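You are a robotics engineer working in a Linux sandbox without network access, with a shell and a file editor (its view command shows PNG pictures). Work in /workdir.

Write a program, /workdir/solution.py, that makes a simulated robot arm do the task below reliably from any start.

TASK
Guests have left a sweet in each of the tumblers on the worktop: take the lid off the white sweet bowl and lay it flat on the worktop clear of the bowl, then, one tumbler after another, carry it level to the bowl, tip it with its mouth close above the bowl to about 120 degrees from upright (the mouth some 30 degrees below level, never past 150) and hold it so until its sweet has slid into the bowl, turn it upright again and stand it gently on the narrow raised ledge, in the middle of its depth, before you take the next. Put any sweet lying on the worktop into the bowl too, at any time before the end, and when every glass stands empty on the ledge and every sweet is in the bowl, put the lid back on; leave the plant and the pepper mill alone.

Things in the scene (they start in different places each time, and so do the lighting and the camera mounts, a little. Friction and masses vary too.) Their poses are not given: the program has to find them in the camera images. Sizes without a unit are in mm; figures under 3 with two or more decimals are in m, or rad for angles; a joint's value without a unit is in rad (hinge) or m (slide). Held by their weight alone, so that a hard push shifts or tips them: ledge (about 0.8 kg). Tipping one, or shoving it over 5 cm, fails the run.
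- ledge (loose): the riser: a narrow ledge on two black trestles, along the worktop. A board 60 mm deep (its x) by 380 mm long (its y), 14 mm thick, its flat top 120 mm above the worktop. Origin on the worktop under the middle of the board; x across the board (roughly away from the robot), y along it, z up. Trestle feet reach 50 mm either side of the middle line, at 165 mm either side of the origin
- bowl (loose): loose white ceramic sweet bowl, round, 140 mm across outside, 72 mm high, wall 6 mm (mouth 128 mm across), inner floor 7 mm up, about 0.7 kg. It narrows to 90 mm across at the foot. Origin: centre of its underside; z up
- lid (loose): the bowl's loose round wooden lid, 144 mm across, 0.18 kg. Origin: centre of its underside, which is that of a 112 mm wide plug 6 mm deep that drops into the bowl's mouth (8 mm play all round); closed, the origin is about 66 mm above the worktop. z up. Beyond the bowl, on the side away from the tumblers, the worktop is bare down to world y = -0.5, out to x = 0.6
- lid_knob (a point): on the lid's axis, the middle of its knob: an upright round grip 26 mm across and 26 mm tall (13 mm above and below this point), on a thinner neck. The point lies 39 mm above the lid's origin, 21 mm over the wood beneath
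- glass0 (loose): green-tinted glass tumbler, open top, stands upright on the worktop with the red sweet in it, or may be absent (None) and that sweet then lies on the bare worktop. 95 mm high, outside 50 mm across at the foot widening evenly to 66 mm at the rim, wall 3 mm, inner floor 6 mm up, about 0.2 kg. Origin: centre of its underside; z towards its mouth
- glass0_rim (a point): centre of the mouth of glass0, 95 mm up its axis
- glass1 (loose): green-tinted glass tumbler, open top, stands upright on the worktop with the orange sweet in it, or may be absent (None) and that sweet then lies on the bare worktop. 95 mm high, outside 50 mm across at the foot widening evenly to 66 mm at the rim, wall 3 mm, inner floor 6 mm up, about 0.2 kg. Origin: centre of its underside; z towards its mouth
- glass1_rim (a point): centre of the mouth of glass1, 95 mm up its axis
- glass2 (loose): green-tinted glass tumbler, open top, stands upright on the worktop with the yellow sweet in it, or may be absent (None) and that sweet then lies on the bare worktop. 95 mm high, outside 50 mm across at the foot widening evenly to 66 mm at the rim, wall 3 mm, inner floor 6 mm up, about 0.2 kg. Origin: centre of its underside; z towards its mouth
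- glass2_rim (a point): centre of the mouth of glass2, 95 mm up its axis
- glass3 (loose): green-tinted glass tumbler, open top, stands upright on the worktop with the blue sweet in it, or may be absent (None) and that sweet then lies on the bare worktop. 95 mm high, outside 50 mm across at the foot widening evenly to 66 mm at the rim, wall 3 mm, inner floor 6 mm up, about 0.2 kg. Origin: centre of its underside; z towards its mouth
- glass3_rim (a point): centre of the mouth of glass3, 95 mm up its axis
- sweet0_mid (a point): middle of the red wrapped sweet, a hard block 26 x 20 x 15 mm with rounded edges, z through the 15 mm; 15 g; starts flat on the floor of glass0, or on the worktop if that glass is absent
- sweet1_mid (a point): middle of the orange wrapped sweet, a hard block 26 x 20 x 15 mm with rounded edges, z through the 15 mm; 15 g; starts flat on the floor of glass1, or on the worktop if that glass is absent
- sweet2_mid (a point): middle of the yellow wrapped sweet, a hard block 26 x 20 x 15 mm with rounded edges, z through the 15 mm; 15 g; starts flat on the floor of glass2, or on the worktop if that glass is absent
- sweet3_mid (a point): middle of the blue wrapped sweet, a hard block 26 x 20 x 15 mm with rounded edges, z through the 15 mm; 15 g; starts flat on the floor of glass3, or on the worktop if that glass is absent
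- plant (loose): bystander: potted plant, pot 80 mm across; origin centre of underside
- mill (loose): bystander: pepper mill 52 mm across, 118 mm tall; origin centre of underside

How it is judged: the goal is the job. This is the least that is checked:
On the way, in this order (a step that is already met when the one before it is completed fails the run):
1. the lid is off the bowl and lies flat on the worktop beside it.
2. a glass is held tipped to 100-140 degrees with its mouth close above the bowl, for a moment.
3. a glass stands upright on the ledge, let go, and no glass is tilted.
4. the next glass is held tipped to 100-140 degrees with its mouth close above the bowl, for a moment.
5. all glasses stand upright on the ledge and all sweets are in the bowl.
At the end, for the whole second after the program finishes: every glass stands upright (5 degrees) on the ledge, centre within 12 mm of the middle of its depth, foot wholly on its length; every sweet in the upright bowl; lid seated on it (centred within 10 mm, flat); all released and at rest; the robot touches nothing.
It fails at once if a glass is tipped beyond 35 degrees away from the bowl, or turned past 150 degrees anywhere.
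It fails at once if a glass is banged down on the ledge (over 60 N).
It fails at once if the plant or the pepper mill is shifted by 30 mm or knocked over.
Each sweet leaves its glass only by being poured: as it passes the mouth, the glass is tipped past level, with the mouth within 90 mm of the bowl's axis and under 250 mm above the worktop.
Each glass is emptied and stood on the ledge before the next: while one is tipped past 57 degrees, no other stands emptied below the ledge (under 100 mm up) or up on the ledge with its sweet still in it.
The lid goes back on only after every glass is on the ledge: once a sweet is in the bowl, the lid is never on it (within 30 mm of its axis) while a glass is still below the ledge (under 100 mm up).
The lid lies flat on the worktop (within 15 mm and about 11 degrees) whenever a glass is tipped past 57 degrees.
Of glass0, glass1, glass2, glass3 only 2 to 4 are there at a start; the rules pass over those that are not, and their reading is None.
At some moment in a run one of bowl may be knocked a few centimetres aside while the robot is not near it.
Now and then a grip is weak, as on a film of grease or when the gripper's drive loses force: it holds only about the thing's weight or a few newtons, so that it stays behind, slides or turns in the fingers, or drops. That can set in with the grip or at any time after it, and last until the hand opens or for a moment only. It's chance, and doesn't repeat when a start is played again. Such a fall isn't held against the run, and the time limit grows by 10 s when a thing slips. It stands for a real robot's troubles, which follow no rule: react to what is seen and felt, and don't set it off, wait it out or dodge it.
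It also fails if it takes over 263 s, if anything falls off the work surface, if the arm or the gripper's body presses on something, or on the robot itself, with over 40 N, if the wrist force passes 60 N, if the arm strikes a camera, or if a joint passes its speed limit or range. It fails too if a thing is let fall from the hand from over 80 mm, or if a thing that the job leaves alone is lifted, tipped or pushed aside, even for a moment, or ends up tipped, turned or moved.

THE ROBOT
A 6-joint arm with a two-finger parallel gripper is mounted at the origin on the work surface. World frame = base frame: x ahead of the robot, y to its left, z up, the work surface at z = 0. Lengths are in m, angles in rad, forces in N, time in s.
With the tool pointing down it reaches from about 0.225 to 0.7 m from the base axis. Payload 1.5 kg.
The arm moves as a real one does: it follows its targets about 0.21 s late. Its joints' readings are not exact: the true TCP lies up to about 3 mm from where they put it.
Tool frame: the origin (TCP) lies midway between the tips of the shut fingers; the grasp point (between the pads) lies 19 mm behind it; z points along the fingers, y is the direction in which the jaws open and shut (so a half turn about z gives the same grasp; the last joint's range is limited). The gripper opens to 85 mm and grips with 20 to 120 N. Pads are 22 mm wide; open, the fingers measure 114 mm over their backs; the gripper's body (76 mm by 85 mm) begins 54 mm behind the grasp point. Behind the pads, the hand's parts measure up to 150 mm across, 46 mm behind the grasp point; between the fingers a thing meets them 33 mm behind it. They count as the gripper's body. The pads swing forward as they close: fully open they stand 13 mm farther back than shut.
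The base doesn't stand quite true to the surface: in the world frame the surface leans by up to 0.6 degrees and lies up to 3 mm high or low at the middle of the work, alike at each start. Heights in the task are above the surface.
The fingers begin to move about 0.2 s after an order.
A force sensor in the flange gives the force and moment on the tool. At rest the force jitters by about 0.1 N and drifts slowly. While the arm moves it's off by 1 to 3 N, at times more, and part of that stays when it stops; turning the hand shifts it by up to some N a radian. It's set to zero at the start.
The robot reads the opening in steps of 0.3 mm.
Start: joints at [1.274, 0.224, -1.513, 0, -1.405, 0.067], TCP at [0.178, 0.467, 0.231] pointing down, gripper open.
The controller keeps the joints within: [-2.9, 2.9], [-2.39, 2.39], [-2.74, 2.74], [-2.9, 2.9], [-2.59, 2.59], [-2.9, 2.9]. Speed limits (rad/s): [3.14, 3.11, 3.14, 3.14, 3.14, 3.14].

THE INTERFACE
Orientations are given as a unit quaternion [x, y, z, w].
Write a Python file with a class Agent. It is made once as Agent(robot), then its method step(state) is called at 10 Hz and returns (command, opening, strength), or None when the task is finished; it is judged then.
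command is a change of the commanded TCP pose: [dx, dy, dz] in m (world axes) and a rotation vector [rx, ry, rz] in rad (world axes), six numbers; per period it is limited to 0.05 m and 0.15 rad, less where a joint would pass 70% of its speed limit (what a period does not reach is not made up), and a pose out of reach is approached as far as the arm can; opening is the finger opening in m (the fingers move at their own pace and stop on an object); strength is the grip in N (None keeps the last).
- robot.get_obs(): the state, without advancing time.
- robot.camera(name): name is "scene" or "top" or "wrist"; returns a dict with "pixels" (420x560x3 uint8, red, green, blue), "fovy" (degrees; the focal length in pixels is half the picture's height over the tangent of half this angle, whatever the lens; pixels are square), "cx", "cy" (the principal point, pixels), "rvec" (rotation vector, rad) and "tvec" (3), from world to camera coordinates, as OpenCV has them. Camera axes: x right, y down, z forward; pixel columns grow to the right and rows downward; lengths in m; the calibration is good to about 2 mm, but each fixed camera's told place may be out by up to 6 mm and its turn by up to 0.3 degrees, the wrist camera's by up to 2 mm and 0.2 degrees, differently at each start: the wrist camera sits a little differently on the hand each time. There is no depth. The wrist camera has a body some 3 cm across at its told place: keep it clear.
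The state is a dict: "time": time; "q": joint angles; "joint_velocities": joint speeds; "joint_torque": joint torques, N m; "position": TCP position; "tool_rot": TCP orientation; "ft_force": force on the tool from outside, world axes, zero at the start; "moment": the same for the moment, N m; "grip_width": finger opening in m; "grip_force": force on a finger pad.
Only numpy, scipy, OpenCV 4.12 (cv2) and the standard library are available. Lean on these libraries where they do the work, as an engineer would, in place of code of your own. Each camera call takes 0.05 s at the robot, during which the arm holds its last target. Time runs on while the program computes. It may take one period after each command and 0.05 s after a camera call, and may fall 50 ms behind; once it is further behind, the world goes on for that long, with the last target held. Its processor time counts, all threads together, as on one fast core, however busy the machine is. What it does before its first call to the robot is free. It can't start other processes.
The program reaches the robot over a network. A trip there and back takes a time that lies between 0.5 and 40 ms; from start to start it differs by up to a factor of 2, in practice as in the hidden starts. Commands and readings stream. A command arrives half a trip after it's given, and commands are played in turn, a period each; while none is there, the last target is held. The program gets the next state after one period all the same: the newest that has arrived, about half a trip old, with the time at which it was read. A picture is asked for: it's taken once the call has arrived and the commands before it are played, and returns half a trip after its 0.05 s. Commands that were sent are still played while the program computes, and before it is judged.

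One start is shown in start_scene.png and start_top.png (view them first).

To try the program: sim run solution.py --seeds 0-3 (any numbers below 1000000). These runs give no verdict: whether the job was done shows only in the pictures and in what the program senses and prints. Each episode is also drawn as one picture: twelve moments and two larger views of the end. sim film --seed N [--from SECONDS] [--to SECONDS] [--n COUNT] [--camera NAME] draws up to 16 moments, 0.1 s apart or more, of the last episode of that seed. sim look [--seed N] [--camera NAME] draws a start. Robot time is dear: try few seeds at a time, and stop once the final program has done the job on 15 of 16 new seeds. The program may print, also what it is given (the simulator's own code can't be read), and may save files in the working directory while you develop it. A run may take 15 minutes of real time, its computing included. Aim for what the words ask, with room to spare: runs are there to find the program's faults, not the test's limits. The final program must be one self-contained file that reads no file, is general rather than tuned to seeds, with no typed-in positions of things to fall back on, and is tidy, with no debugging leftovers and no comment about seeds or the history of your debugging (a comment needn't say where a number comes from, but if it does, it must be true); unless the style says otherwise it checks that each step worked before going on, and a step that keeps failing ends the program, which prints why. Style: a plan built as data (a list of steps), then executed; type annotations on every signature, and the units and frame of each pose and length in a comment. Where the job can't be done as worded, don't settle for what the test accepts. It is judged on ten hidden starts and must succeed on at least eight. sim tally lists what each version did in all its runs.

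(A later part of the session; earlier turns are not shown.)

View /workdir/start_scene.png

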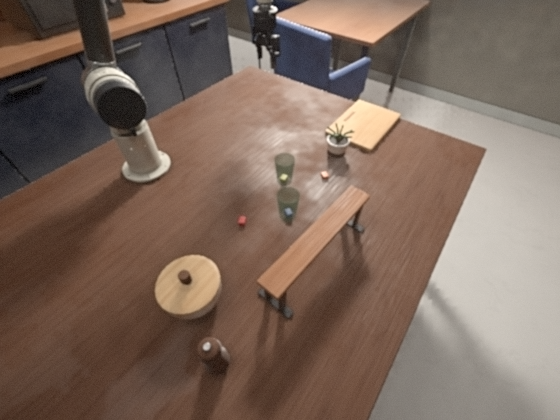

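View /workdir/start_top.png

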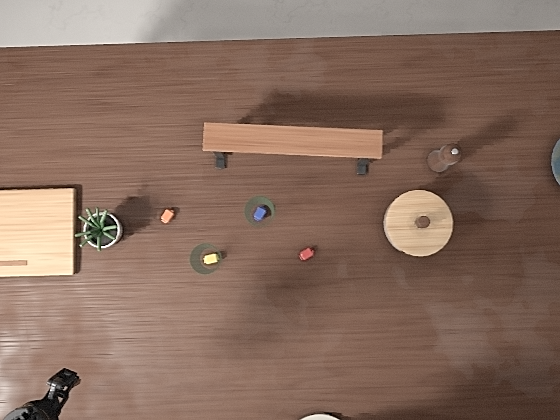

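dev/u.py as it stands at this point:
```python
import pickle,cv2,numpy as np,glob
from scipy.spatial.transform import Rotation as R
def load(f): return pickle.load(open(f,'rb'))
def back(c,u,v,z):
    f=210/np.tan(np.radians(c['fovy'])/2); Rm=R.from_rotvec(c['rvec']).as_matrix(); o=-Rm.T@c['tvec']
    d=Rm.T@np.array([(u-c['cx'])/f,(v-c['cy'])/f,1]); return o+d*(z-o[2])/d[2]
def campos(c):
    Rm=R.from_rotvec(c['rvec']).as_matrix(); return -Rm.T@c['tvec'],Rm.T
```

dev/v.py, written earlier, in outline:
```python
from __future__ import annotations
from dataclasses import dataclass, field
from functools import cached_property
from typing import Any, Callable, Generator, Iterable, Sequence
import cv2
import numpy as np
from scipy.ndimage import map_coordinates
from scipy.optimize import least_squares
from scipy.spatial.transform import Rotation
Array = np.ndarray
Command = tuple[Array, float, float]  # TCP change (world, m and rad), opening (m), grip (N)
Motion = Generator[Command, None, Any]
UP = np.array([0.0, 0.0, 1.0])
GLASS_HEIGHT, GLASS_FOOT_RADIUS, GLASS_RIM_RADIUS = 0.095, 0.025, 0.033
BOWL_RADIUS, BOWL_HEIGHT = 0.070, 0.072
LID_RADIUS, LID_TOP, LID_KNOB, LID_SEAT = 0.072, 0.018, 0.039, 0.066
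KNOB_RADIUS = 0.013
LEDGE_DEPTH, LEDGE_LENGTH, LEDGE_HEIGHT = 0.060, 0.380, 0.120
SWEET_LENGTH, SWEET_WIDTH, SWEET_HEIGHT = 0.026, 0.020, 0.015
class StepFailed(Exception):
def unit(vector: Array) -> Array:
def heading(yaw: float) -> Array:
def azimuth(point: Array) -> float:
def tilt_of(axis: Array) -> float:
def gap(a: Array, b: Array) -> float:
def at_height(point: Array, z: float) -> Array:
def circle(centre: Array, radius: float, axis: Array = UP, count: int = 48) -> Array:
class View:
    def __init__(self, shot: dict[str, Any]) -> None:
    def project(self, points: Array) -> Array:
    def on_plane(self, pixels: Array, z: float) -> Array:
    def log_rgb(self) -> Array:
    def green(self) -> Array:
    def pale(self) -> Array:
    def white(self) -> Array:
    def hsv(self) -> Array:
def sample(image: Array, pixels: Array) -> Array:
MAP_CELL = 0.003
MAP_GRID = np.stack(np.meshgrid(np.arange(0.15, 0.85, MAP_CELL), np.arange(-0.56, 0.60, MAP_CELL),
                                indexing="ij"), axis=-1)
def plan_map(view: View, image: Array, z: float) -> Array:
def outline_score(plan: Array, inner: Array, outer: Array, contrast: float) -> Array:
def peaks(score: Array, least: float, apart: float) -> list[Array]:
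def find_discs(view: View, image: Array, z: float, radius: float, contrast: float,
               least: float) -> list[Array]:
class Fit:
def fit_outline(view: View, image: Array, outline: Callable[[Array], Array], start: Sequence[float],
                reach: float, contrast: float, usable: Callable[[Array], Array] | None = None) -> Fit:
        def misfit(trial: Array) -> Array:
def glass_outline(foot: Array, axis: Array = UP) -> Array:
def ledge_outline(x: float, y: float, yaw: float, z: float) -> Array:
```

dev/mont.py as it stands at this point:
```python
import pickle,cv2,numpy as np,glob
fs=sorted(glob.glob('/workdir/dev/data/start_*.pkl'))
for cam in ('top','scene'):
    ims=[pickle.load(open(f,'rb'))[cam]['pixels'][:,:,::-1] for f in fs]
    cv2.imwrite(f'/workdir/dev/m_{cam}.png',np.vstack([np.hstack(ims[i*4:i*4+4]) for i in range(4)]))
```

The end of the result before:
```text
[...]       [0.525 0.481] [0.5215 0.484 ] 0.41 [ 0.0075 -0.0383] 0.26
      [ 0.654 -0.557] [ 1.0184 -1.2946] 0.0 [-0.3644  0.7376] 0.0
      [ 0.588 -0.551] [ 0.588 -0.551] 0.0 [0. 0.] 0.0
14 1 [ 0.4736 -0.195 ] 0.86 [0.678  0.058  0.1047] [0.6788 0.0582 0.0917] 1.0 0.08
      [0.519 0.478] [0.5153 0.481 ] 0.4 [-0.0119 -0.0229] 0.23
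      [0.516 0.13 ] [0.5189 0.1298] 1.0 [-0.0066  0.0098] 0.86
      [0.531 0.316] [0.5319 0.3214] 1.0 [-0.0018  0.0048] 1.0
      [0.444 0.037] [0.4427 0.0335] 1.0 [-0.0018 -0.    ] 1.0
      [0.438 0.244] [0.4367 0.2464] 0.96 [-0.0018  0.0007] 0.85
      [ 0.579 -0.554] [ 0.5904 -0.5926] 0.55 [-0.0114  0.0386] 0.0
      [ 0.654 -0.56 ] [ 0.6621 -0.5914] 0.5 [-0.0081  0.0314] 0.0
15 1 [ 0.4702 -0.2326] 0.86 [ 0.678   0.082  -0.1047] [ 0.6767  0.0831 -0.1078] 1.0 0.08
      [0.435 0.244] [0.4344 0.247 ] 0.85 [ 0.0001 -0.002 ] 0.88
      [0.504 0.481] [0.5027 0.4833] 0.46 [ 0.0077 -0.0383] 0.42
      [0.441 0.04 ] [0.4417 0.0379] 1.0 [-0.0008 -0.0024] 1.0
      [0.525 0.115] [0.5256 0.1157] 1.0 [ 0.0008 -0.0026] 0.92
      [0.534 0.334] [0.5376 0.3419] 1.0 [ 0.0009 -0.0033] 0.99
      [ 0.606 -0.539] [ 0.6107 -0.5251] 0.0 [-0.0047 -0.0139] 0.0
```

```bash
cd /workdir/dev; cat > t2.py <<'E'
from u import *
from v import *
np.set_printoptions(precision=2,suppress=True,linewidth=200)
for f in sorted(glob.glob('data/start_*.pkl')):
    d=load(f); v=View(d['top'])
    rgb=v.rgb.astype(np.float32); bg=cv2.medianBlur(v.rgb,31).astype(np.float32)
    df=rgb-bg; df-=df.mean(2,keepdims=True); m=np.linalg.norm(df,axis=2)
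    n,lab,st,c=cv2.connectedComponentsWithStats(cv2.morphologyEx((m>30).astype(np.uint8),cv2.MORPH_OPEN,np.ones((3,3))))
    o=[]
    for i in range(1,n):
        p=v.on_plane(c[i],.01)
        if .38<p[0]<.6 and -.05<p[1]<.4: o.append((*np.median(v.hsv[lab==i],0),st[i,4],np.median(m[lab==i])))
    o.sort(key=lambda a:(a[0]+60)%360)
    px=lambda p:np.median(v.hsv[tuple(slice(int(a)-4,int(a)+4) for a in v.project(p)[::-1])].reshape(-1,3),0)
    le=find_ledge(v); lid=find_discs(v,v.pale,.084,.072,.3,.6)[0]
    print(f[-6:-4],*[np.array(a) for a in o],'| tab',px(np.array([.35,.1,0])),'ledge',px(at_height(le,.12)),'lid',px(lid+[.04,0,0]))
E
python3 t2.py | sed 's/  */ /g'
```

```text
00 [ 1.84 0.45 0.97 114. 54.76] [ 21.58 0.41 1. 110. 48.46] [54.04 0.32 1. 68. 42.9 ] [231.05 0.34 0.74 152. 68.92] | tab [19.09 0.32 0.54] ledge [22.5 0.4 0.77] lid [27.27 0.29 0.91]
01 [ 1.45 0.44 0.82 95. 48.5 ] [20. 0.43 0.96 88. 46.17] [43.7 0.35 0.96 79. 44.1 ] [231.15 0.36 0.7 129. 58.45] | tab [18. 0.29 0.52] ledge [23.51 0.4 0.73] lid [30.45 0.29 0.89]
02 [ 2.38 0.47 0.85 114. 58.16] [ 18.89 0.42 0.93 101. 50.81] [52. 0.33 0.93 79. 44.55] [226.45 0.39 0.66 109. 52.38] | tab [20. 0.24 0.5 ] ledge [22.5 0.35 0.82] lid [32.73 0.28 0.93]
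03 [ 2.58 0.44 0.85 102. 52.33] [19.27 0.43 0.98 70. 45.68] [41.49 0.36 0.96 66. 41.72] [229.29 0.33 0.66 115. 53.22] | tab [18. 0.29 0.55] ledge [24.76 0.34 0.71] lid [31.43 0.28 0.87]
04 [ 2.23 0.46 0.93 90. 52.9 ] [17.59 0.42 1. 84. 44.43] [44.21 0.33 1. 71. 41.04] [228. 0.31 0.76 119. 58.01] | tab [18. 0.27 0.58] ledge [23.26 0.36 0.8 ] lid [30. 0.29 0.87]
05 [ 2.93 0.44 0.75 102. 48.02] [ 20.38 0.4 0.95 100. 47.57] [45.88 0.35 0.97 73. 45.45] [232.26 0.3 0.68 114. 52.77] | tab [19.41 0.25 0.53] ledge [25.6 0.37 0.81] lid [28.97 0.29 0.79]
06 [ 1.83 0.47 0.88 102. 52.89] [ 17.69 0.42 0.99 104. 51.08] [44.33 0.35 0.96 74. 43.9 ] [230.32 0.36 0.7 151. 67.95] | tab [20.53 0.32 0.46] ledge [24. 0.34 0.76] lid [32.54 0.27 0.85]
07 [ 2.31 0.45 0.97 105. 55.48] [22.02 0.42 1. 45. 41.14] [46.45 0.34 0.99 68. 39.04] [230.77 0.35 0.76 141. 67.13] | tab [17.5 0.34 0.55] ledge [21.23 0.36 0.72] lid [28.73 0.3 0.9 ]
08 [ 2.14 0.47 0.94 103. 53.37] [20.87 0.41 1. 85. 45.7 ] [52.94 0.32 1. 62. 42.01] [232.33 0.31 0.75 140. 64.18] | tab [17.87 0.31 0.59] ledge [23.66 0.36 0.78] lid [29.13 0.28 0.94]
09 [ 2.17 0.45 0.82 81. 44.45] [19.64 0.42 1. 87. 46.61] [40.31 0.37 0.98 78. 43.19] [230.67 0.33 0.69 123. 57.08] | tab [17.33 0.34 0.51] ledge [24.66 0.36 0.8 ] lid [27.83 0.3 0.89]
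10 [ 2.54 0.45 0.8 84. 44.8 ] [17.61 0.43 0.93 94. 48.15] [52.39 0.33 0.95 77. 42.01] [227.55 0.37 0.73 128. 60.93] | tab [20. 0.3 0.48] ledge [23.84 0.41 0.7 ] lid [29.14 0.31 0.87]
11 [ 1.98 0.45 0.85 99. 52.9 ] [17.3 0.41 0.97 99. 50.52] [53.1 0.31 0.98 77. 43.3 ] [231. 0.32 0.75 135. 64.27] | tab [15.21 0.26 0.55] ledge [22.7 0.35 0.83] lid [30.45 0.29 0.9 ]
12 [ 1.56 0.46 0.7 101. 51.43] [20. 0.42 0.91 99. 47.38] [50.29 0.33 0.83 80. 42.38] [227.5 0.38 0.66 117. 55.32] | tab [20. 0.25 0.45] ledge [22.39 0.39 0.67] lid [30. 0.28 0.76]
13 [ 2.38 0.46 0.87 107. 53.37] [19.81 0.41 0.94 80. 46.31] [44.83 0.35 0.94 58. 37.98] [225.93 0.34 0.75 122. 55.68] | tab [17.14 0.3 0.56] ledge [22.39 0.36 0.72] lid [31.43 0.28 0.87]
14 [ 1.88 0.48 0.87 128. 60.92] [ 17.92 0.42 0.94 108. 48.98] [42.47 0.35 0.94 93. 43.04] [225.78 0.34 0.81 116. 59.58] | tab [19.35 0.24 0.51] ledge [22.5 0.35 0.72] lid [31. 0.28 0.84]
15 [ 2.89 0.42 0.85 90. 49.65] [ 16.53 0.43 0.87 101. 48.38] [49.88 0.33 0.93 73. 42.06] [230.38 0.35 0.73 132. 62.76] | tab [17.84 0.29 0.5 ] ledge [22.06 0.36 0.75] lid [31.58 0.28 0.8 ]
```

```bash
cd /workdir/dev; cat > p_arm.py <<'E'
# ------------------------------------------------------------------------------------------- arm

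PERIOD = 0.1
JOINT_LIMITS = np.array([2.9, 2.39, 2.74, 2.9, 2.59, 2.9])
# The arm's geometry, fitted to its joint and TCP readings: each joint's axis and the offset (m)
# that follows it, both in that joint's frame.
JOINT_AXES = np.array([[0, 0, 1], [0, 1, 0], [0, -1, 0], [0, 0, 1], [0, -1, 0], [0, 0, 1]], float)
LINKS = np.array([[0, 0.0126, 0.2616], [0, 0, 0.3574], [0, 0, 0.4255], [0, -0.0459, 0],
                  [0, 0, 0], [0, 0, 0.3084]])
FULL_OPEN = 0.085


@dataclass(frozen=True)
class Pose:
    position: Array  # of the TCP, world, m
    rotation: Rotation  # tool to world

    def to_world(self, points: Array) -> Array:
        return self.position + self.rotation.apply(points)

    def to_tool(self, points: Array) -> Array:
        return self.rotation.inv().apply(points - self.position)

    def moved(self, shift: Array) -> Pose:
        """Shifted by a world vector."""
        return Pose(self.position + shift, self.rotation)

    def backed(self, distance: float) -> Pose:
        """Drawn back along the fingers."""
        return Pose(self.to_world(np.array([0.0, 0.0, -distance])), self.rotation)

    def towards(self, other: Pose, share: float) -> Pose:
        turn = (other.rotation * self.rotation.inv()).as_rotvec()
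        return Pose(self.position + share * (other.position - self.position),
                    Rotation.from_rotvec(share * turn) * self.rotation)


def hand(yaw: float, slant: float = 0.0, roll: float = 0.0) -> Rotation:
    """Fingers down, swung up by slant towards the direction yaw, then rolled about themselves."""
    return Rotation.from_euler("ZYZ", [yaw, np.pi - slant, np.pi + roll])


def pose_with(tool_point: Array, world_point: Array, rotation: Rotation) -> Pose:
    """The pose that puts a point of the tool frame at a point of the world."""
    return Pose(world_point - rotation.apply(tool_point), rotation)


def solve_joints(pose: Pose, guess: Array) -> Array | None:
    """Joint angles near the guess that reach the pose; None if out of reach or of range."""
    joints, goal = guess.copy(), pose.rotation.as_matrix()
    for _ in range(20):
        frame, tip, axes, origins = np.eye(3), np.zeros(3), [], []
        for axis, angle, link in zip(JOINT_AXES, joints, LINKS):
            axes.append(frame @ axis)
            origins.append(tip)
            frame = frame @ cv2.Rodrigues(axis * angle)[0]
            tip = tip + frame @ link
        turn = cv2.Rodrigues(goal @ np.diag([-1.0, -1.0, 1.0]) @ frame.T)[0].ravel()
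        error = np.concatenate([pose.position - tip, turn])
        if np.abs(error).max() < 3e-4:
            return joints if np.all(np.abs(joints) < JOINT_LIMITS - 0.04) else None
        jacobian = np.hstack([np.cross(axes, tip - np.array(origins)), axes]).T
        change = np.linalg.solve(jacobian.T @ jacobian + 1e-5 * np.eye(6), jacobian.T @ error)
        joints += change * min(1.0, 0.5 / np.abs(change).max())
    return None


def densify(corners: Sequence[Pose]) -> list[Pose]:
    """Poses at most 20 mm and 0.1 rad apart along the straight legs between the corners."""
    poses = [corners[0]]
    for a, b in zip(corners, corners[1:]):
        size = max(np.linalg.norm(b.position - a.position) / 0.02,
                   (b.rotation * a.rotation.inv()).magnitude() / 0.1)
        poses += [a.towards(b, share) for share in np.linspace(0, 1, int(size) + 2)[1:]]
    return poses


def joint_path(poses: Sequence[Pose], start: Array) -> Array | None:
    """Joint angles along close-spaced poses; None if the arm cannot follow them."""
    path = [start]
    for pose in poses:
        joints = solve_joints(pose, path[-1])
        if joints is None or np.abs(joints - path[-1]).max() > 0.9:
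            return None
        path.append(joints)
    return np.array(path[1:])


class Arm:
    """Motions, as generators that yield one command a period."""

    def __init__(self, state: dict[str, Any]) -> None:
        self.state = state
        self.target = self.pose  # the commanded pose
        self.opening = FULL_OPEN
        self.strength = 40.0
        self.watch: Callable[[], None] | None = None  # called every period; may raise

    @property
    def pose(self) -> Pose:
        return Pose(np.array(self.state["position"]), Rotation.from_quat(self.state["tool_rot"]))

    @property
    def width(self) -> float:
        return float(self.state["grip_width"])

    def tick(self, target: Pose | None = None) -> Motion:
        """One period, heading for the target or holding the last one."""
        target = target or self.target
        change = np.concatenate([target.position - self.target.position,
                                 (target.rotation * self.target.rotation.inv()).as_rotvec()])
        self.target = target
        yield change, self.opening, self.strength
        if self.watch is not None:
            self.watch()

    def wait(self, seconds: float) -> Motion:
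        for _ in range(round(seconds / PERIOD)):
            yield from self.tick()

    def settle(self) -> Motion:
        """Wait until the arm stands still."""
        yield from self.wait(0.3)
        for _ in range(15):
            if np.abs(self.state["joint_velocities"]).max() < 0.012:
                break
            yield from self.tick()

    def can_follow(self, corners: Sequence[Pose]) -> bool:
        return joint_path(densify([self.pose, *corners]), np.array(self.state["q"])) is not None

    def move(self, *corners: Pose, speed: float = 0.3, turn_rate: float = 1.2) -> Motion:
        """Run through the poses, easing in and out; the peak speeds are in m/s and rad/s."""
        poses = densify([self.target, *corners])
        joints = joint_path(poses, np.array(self.state["q"]))
        if joints is None:
            raise StepFailed(f"the arm cannot reach {np.round(corners[-1].position, 3)}")
        times = np.cumsum([0.0] + [
            max(np.linalg.norm(b.position - a.position) / speed,
                (b.rotation * a.rotation.inv()).magnitude() / turn_rate, np.abs(dq).max() / 1.7, 1e-6)
            for a, b, dq in zip(poses, poses[1:], np.diff(joints, axis=0))])
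        rate = np.convolve(np.ones(int(times[-1] / PERIOD) + 1), np.hanning(8)[1:-1])
        for place in np.interp(np.cumsum(rate) / rate.sum() * times[-1], times, np.arange(len(poses))):
            index = min(int(place), len(poses) - 2)
            yield from self.tick(poses[index].towards(poses[index + 1], place - index))

    def set_fingers(self, opening: float, strength: float | None = None) -> Motion:
        """Open or close, and wait until the fingers have stopped."""
        self.opening, self.strength = opening, strength or self.strength
        yield from self.wait(0.4)
        for _ in range(15):
            before = self.width
            yield from self.tick()
            if abs(self.width - before) < 0.0004:
                break

    def mean_force(self, periods: int = 3) -> Motion:
        """The force on the tool (world), averaged while holding still."""
        forces = []
        for _ in range(periods):
            yield from self.tick()
            forces.append(self.state["ft_force"])
        return np.mean(forces, axis=0)

    def touch_down(self, depth: float, push: float = 2.5, speed: float = 0.012) -> Motion:
        """Creep down until something pushes back by push (N); False if nothing does within depth."""
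        free = (yield from self.mean_force())[2]
        floor = self.target.position[2] - depth
        while self.target.position[2] > floor:
            yield from self.tick(self.target.moved(-UP * speed * PERIOD))
            if self.state["ft_force"][2] - free > push:
                lag = self.pose.position[2] - self.target.position[2]
                yield from self.tick(self.target.moved(UP * (lag - 0.0006)))
                return True
        return False


E
cat p_head.py p_vision.py p_arm.py > v.py; cat > t3.py <<'E'
from v import *
import time
np.set_printoptions(precision=2,suppress=True,linewidth=200)
q=np.array([1.2736,.2244,-1.5139,0,-1.4046,.0666]); cur=Pose(np.array([.1778,.467,.2307]),hand(1.207))
print(solve_joints(cur,q))
def go(n,*c):
    global q,cur
    t=time.time();J=joint_path(densify([cur,*c]),q)
    if J is None: print(n,'FAIL'); return
    print(n,J[-1],'max',abs(J).max(0),'minq5',abs(J[:,4]).min().round(2),'dq',abs(np.diff(J,axis=0)).max().round(2),round(time.time()-t,3)); q=J[-1];cur=c[-1]
D=np.radians
G=np.array([0,0,-.018])
for th,off in ((55,40),(55,25),(60,40)):
  print(th,off)
  for g,sl in zip([(.425,.01),(.53,.12),(.425,.22),(.55,.35)],[.25,.15,0,-.11]):
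    go('down',Pose(np.array([.42,-.1,.22]),hand(0)))
    g=np.array([*g,.062]); P=pose_with(G,g,hand(azimuth(g)+D(off),D(th)))
    go('pre',P.backed(.07).moved(UP*.08),P.backed(.07),P)
    b=np.array([.43,-.16,.16]); y=azimuth(b)+D(off)
    go('bowl',pose_with(G,b,hand(y,D(th))))
    go('pour',*[pose_with(G,b+heading(y)*.04*s,hand(y,D(th+(72-th)*s),D(150)*s)) for s in np.linspace(0,1,10)])
    go('unpour',*[pose_with(G,b+heading(y)*.04*s,hand(y,D(th+(72-th)*s),D(150)*s)) for s in np.linspace(1,0,10)])
    l=np.array([.7,sl,.19]); go('ledge',pose_with(G,l,hand(azimuth(l)+D(off),D(th))))
E
python3 t3.py
```

```text
[ 1.27  0.22 -1.52  0.   -1.4   0.07]
55 40
down [-0.16  0.04 -1.74 -0.   -1.36 -0.16] max [1.27 0.22 1.96 0.   1.4  0.16] minq5 1.36 dq 0.06 0.011
pre [-0.56  0.25 -2.3   1.42 -0.92 -2.41] max [0.73 0.29 2.35 1.42 1.36 2.41] minq5 0.92 dq 0.19 0.007
bowl [-0.85  0.01 -2.21  1.23 -0.94 -1.99] max [0.85 0.25 2.3  1.42 0.94 2.41] minq5 0.92 dq 0.04 0.004
pour [-0.9   0.24 -2.22  1.62 -1.12  0.2 ] max [0.9  0.24 2.23 1.62 1.12 1.99] minq5 0.94 dq 0.08 0.009
unpour [-0.85  0.01 -2.21  1.23 -0.94 -1.99] max [0.9  0.24 2.23 1.62 1.12 1.99] minq5 0.94 dq 0.08 0.01
ledge [ 0.09  0.6  -1.36  1.09 -0.85 -1.57] max [0.85 0.6  2.21 1.26 0.94 1.99] minq5 0.78 dq 0.07 0.009
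down [-0.16  0.04 -1.74  0.   -1.36 -0.16] max [0.16 0.6  1.75 1.09 1.36 1.57] minq5 0.81 dq 0.08 0.008
pre [-0.2   0.45 -2.    1.45 -0.84 -2.25] max [0.32 0.45 2.07 1.45 1.36 2.25] minq5 0.84 dq 0.16 0.007
bowl [-0.85  0.01 -2.21  1.23 -0.94 -1.99] max [0.85 0.45 2.22 1.45 0.94 2.25] minq5 0.84 dq 0.04 0.005
pour [-0.9   0.24 -2.22  1.62 -1.12  0.2 ] max [0.9  0.24 2.23 1.62 1.12 1.99] minq5 0.94 dq 0.08 0.009
unpour [-0.85  0.01 -2.21  1.23 -0.94 -1.99] max [0.9  0.24 2.23 1.62 1.12 1.99] minq5 0.94 dq 0.08 0.009
ledge [-0.05  0.54 -1.45  1.11 -0.85 -1.62] max [0.85 0.54 2.21 1.26 0.94 1.99] minq5 0.8 dq 0.06 0.007
down [-0.16  0.04 -1.74  0.   -1.36 -0.16] max [0.16 0.54 1.75 1.11 1.36 1.62] minq5 0.81 dq 0.1 0.006
pre [-0.02  0.34 -2.17  1.44 -0.88 -2.34] max [0.16 0.34 2.23 1.44 1.36 2.34] minq5 0.88 dq 0.15 0.007
bowl [-0.85  0.01 -2.21  1.23 -0.94 -1.99] max [0.85 0.34 2.31 1.44 0.96 2.34] minq5 0.88 dq 0.05 0.007
pour [-0.9   0.24 -2.22  1.62 -1.12  0.2 ] max [0.9  0.24 2.23 1.62 1.12 1.99] minq5 0.94 dq 0.08 0.01
unpour [-0.85  0.01 -2.21  1.23 -0.94 -1.99] max [0.9  0.24 2.23 1.62 1.12 1.99] minq5 0.94 dq 0.08 0.009
ledge [-0.27  0.5  -1.51  1.13 -0.85 -1.64] max [0.85 0.5  2.21 1.25 0.94 1.99] minq5 0.82 dq 0.06 0.006
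down [-0.16  0.04 -1.74  0.   -1.36 -0.16] max [0.27 0.5  1.74 1.13 1.36 1.64] minq5 0.81 dq 0.13 0.006
pre [ 0.24  0.63 -1.68  1.38 -0.79 -2.06] max [0.24 0.63 1.92 1.38 1.36 2.06] minq5 0.79 dq 0.1 0.01
bowl [-0.85  0.01 -2.21  1.23 -0.94 -1.99] max [0.85 0.63 2.25 1.45 0.94 2.15] minq5 0.77 dq 0.05 0.009
pour [-0.9   0.24 -2.22  1.62 -1.12  0.2 ] max [0.9  0.24 2.23 1.62 1.12 1.99] minq5 0.94 dq 0.08 0.009
unpour [-0.85  0.01 -2.21  1.23 -0.94 -1.99] max [0.9  0.24 2.23 1.62 1.12 1.99] minq5 0.94 dq 0.08 0.009
ledge [-0.42  0.52 -1.48  1.12 -0.85 -1.63] max [0.85 0.52 2.21 1.24 0.94 1.99] minq5 0.83 dq 0.07 0.005
55 25
down [-0.16  0.04 -1.74  0.   -1.36 -0.16] max [0.42 0.52 1.74 1.12 1.36 1.63] minq5 0.81 dq 0.13 0.005
pre [-0.51  0.14 -2.46  1.72 -0.75 -2.46] max [0.67 0.48 2.55 1.72 1.36 2.46] minq5 0.75 dq 0.24 0.007
bowl [-0.76 -0.15 -2.35  1.35 -0.67 -1.86] max [0.76 0.15 2.46 1.72 0.75 2.46] minq5 0.67 dq 0.06 0.004
pour [-0.85  0.12 -2.38  1.91 -0.94  0.11] max [0.85 0.15 2.38 1.91 0.94 1.86] minq5 0.67 dq 0.08 0.006
unpour [-0.76 -0.15 -2.35  1.35 -0.67 -1.86] max [0.85 0.15 2.38 1.91 0.94 1.86] minq5 0.67 dq 0.08 0.006
ledge [ 0.17  0.5  -1.52  1.11 -0.55 -1.43] max [0.76 0.5  2.35 1.39 0.67 1.86] minq5 0.48 dq 0.06 0.008
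down [-0.16  0.04 -1.74 -0.   -1.36 -0.16] max [0.17 0.5  1.78 1.11 1.36 1.43] minq5 0.55 dq 0.11 0.008
pre [-0.14  0.35 -2.15  1.77 -0.64 -2.34] max [0.24 0.35 2.26 1.77 1.36 2.34] minq5 0.64 dq 0.25 0.007
bowl [-0.76 -0.15 -2.35  1.35 -0.67 -1.86] max [0.76 0.35 2.36 1.77 0.67 2.34] minq5 0.63 dq 0.04 0.005
pour [-0.85  0.12 -2.38  1.91 -0.94  0.11] max [0.85 0.15 2.38 1.91 0.94 1.86] minq5 0.67 dq 0.08 0.006
unpour [-0.76 -0.15 -2.35  1.35 -0.67 -1.86] max [0.85 0.15 2.38 1.91 0.94 1.86] minq5 0.67 dq 0.08 0.006
ledge [ 0.02  0.43 -1.61  1.15 -0.55 -1.48] max [0.76 0.43 2.35 1.38 0.67 1.86] minq5 0.5 dq 0.06 0.007
down [-0.16  0.04 -1.74 -0.   -1.36 -0.16] max [0.16 0.43 1.78 1.15 1.36 1.48] minq5 0.55 dq 0.13 0.007
pre [ 0.04  0.24 -2.32  1.76 -0.7  -2.42] max [0.16 0.36 2.42 1.76 1.36 2.42] minq5 0.7 dq 0.19 0.008
bowl [-0.76 -0.15 -2.35  1.35 -0.67 -1.86] max [0.76 0.24 2.46 1.76 0.71 2.42] minq5 0.67 dq 0.04 0.007
pour [-0.85  0.12 -2.38  1.91 -0.94  0.11] max [0.85 0.15 2.38 1.91 0.94 1.86] minq5 0.67 dq 0.08 0.006
unpour [-0.76 -0.15 -2.35  1.35 -0.67 -1.86] max [0.85 0.15 2.38 1.91 0.94 1.86] minq5 0.67 dq 0.08 0.006
ledge [-0.19  0.39 -1.66  1.18 -0.55 -1.51] max [0.76 0.39 2.35 1.37 0.67 1.86] minq5 0.53 dq 0.06 0.005
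down [-0.16  0.04 -1.74  0.   -1.36 -0.16] max [0.19 0.39 1.78 1.18 1.36 1.51] minq5 0.55 dq 0.17 0.005
pre [ 0.3   0.55 -1.83  1.67 -0.56 -2.14] max [0.3  0.55 2.02 1.67 1.36 2.14] minq5 0.56 dq 0.13 0.01
bowl [-0.76 -0.15 -2.35  1.35 -0.67 -1.86] max [0.76 0.55 2.39 1.77 0.67 2.23] minq5 0.55 dq 0.05 0.009
pour [-0.85  0.12 -2.38  1.91 -0.94  0.11] max [0.85 0.15 2.38 1.91 0.94 1.86] minq5 0.67 dq 0.08 0.006
unpour [-0.76 -0.15 -2.35  1.35 -0.67 -1.86] max [0.85 0.15 2.38 1.91 0.94 1.86] minq5 0.67 dq 0.08 0.006
ledge [-0.35  0.41 -1.63  1.16 -0.55 -1.5 ] max [0.76 0.41 2.35 1.37 0.67 1.86] minq5 0.54 dq 0.06 0.005
60 40
down [-0.16  0.04 -1.74 -0.   -1.36 -0.16] max [0.35 0.41 1.76 1.16 1.36 1.5 ] minq5 0.55 dq 0.18 0.005
pre [-0.62  0.32 -2.3   1.49 -1.01 -2.54] max [0.8  0.32 2.35 1.49 1.36 2.54] minq5 0.98 dq 0.19 0.007
bowl [-0.91  0.05 -2.23  1.33 -1.01 -2.13] max [0.91 0.32 2.31 1.49 1.02 2.54] minq5 1.01 dq 0.04 0.004
pour [-0.9   0.24 -2.22  1.62 -1.12  0.2 ] max [0.91 0.24 2.23 1.62 1.12 2.13] minq5 1.01 dq 0.09 0.006
unpour [-0.91  0.06 -2.23  1.33 -1.01 -2.13] max [0.91 0.24 2.23 1.62 1.12 2.13] minq5 1.01 dq 0.09 0.006
ledge [ 0.06  0.61 -1.39  1.24 -0.87 -1.72] max [0.91 0.61 2.23 1.41 1.01 2.13] minq5 0.82 dq 0.06 0.008
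down [-0.16  0.04 -1.74  0.   -1.36 -0.16] max [0.16 0.61 1.77 1.24 1.36 1.72] minq5 0.8 dq 0.09 0.008
pre [-0.24  0.49 -2.01  1.55 -0.92 -2.38] max [0.37 0.49 2.09 1.55 1.36 2.38] minq5 0.92 dq 0.18 0.008
bowl [-0.91  0.06 -2.23  1.34 -1.01 -2.13] max [0.91 0.49 2.24 1.55 1.01 2.38] minq5 0.92 dq 0.04 0.005
pour [-0.9   0.24 -2.22  1.62 -1.12  0.2 ] max [0.91 0.24 2.23 1.62 1.12 2.13] minq5 1.01 dq 0.09 0.006
unpour [-0.91  0.06 -2.23  1.33 -1.01 -2.13] max [0.91 0.24 2.23 1.62 1.12 2.13] minq5 1.01 dq 0.09 0.006
ledge [-0.09  0.55 -1.49  1.26 -0.87 -1.76] max [0.91 0.55 2.23 1.39 1.01 2.13] minq5 0.84 dq 0.06 0.007
down [-0.16  0.04 -1.74  0.   -1.36 -0.16] max [0.16 0.55 1.77 1.26 1.36 1.76] minq5 0.8 dq 0.11 0.007
pre [-0.07  0.4  -2.18  1.53 -0.96 -2.47] max [0.23 0.4  2.24 1.53 1.36 2.47] minq5 0.96 dq 0.15 0.008
bowl [-0.91  0.06 -2.23  1.34 -1.01 -2.13] max [0.91 0.4  2.32 1.53 1.03 2.47] minq5 0.96 dq 0.05 0.007
pour [-0.9   0.24 -2.22  1.62 -1.12  0.2 ] max [0.91 0.24 2.23 1.62 1.12 2.13] minq5 1.01 dq 0.09 0.006
unpour [-0.91  0.06 -2.23  1.33 -1.01 -2.13] max [0.91 0.24 2.23 1.62 1.12 2.13] minq5 1.01 dq 0.09 0.006
ledge [-0.31  0.52 -1.54  1.27 -0.87 -1.79] max [0.91 0.52 2.23 1.38 1.01 2.13] minq5 0.86 dq 0.06 0.006
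down [-0.16  0.04 -1.74  0.   -1.36 -0.16] max [0.31 0.52 1.76 1.27 1.36 1.79] minq5 0.8 dq 0.14 0.005
pre [ 0.21  0.67 -1.7   1.51 -0.86 -2.2 ] max [0.21 0.67 1.95 1.51 1.36 2.2 ] minq5 0.86 dq 0.11 0.01
bowl [-0.91  0.06 -2.23  1.34 -1.01 -2.13] max [0.91 0.67 2.27 1.58 1.01 2.31] minq5 0.85 dq 0.05 0.009
pour [-0.9   0.24 -2.22  1.62 -1.12  0.2 ] max [0.91 0.24 2.23 1.62 1.12 2.13] minq5 1.01 dq 0.09 0.006
unpour [-0.91  0.06 -2.23  1.33 -1.01 -2.13] max [0.91 0.24 2.23 1.62 1.12 2.13] minq5 1.01 dq 0.09 0.006
ledge [-0.46  0.54 -1.51  1.26 -0.87 -1.78] max [0.91 0.54 2.23 1.37 1.01 2.13] minq5 0.87 dq 0.07 0.005
```

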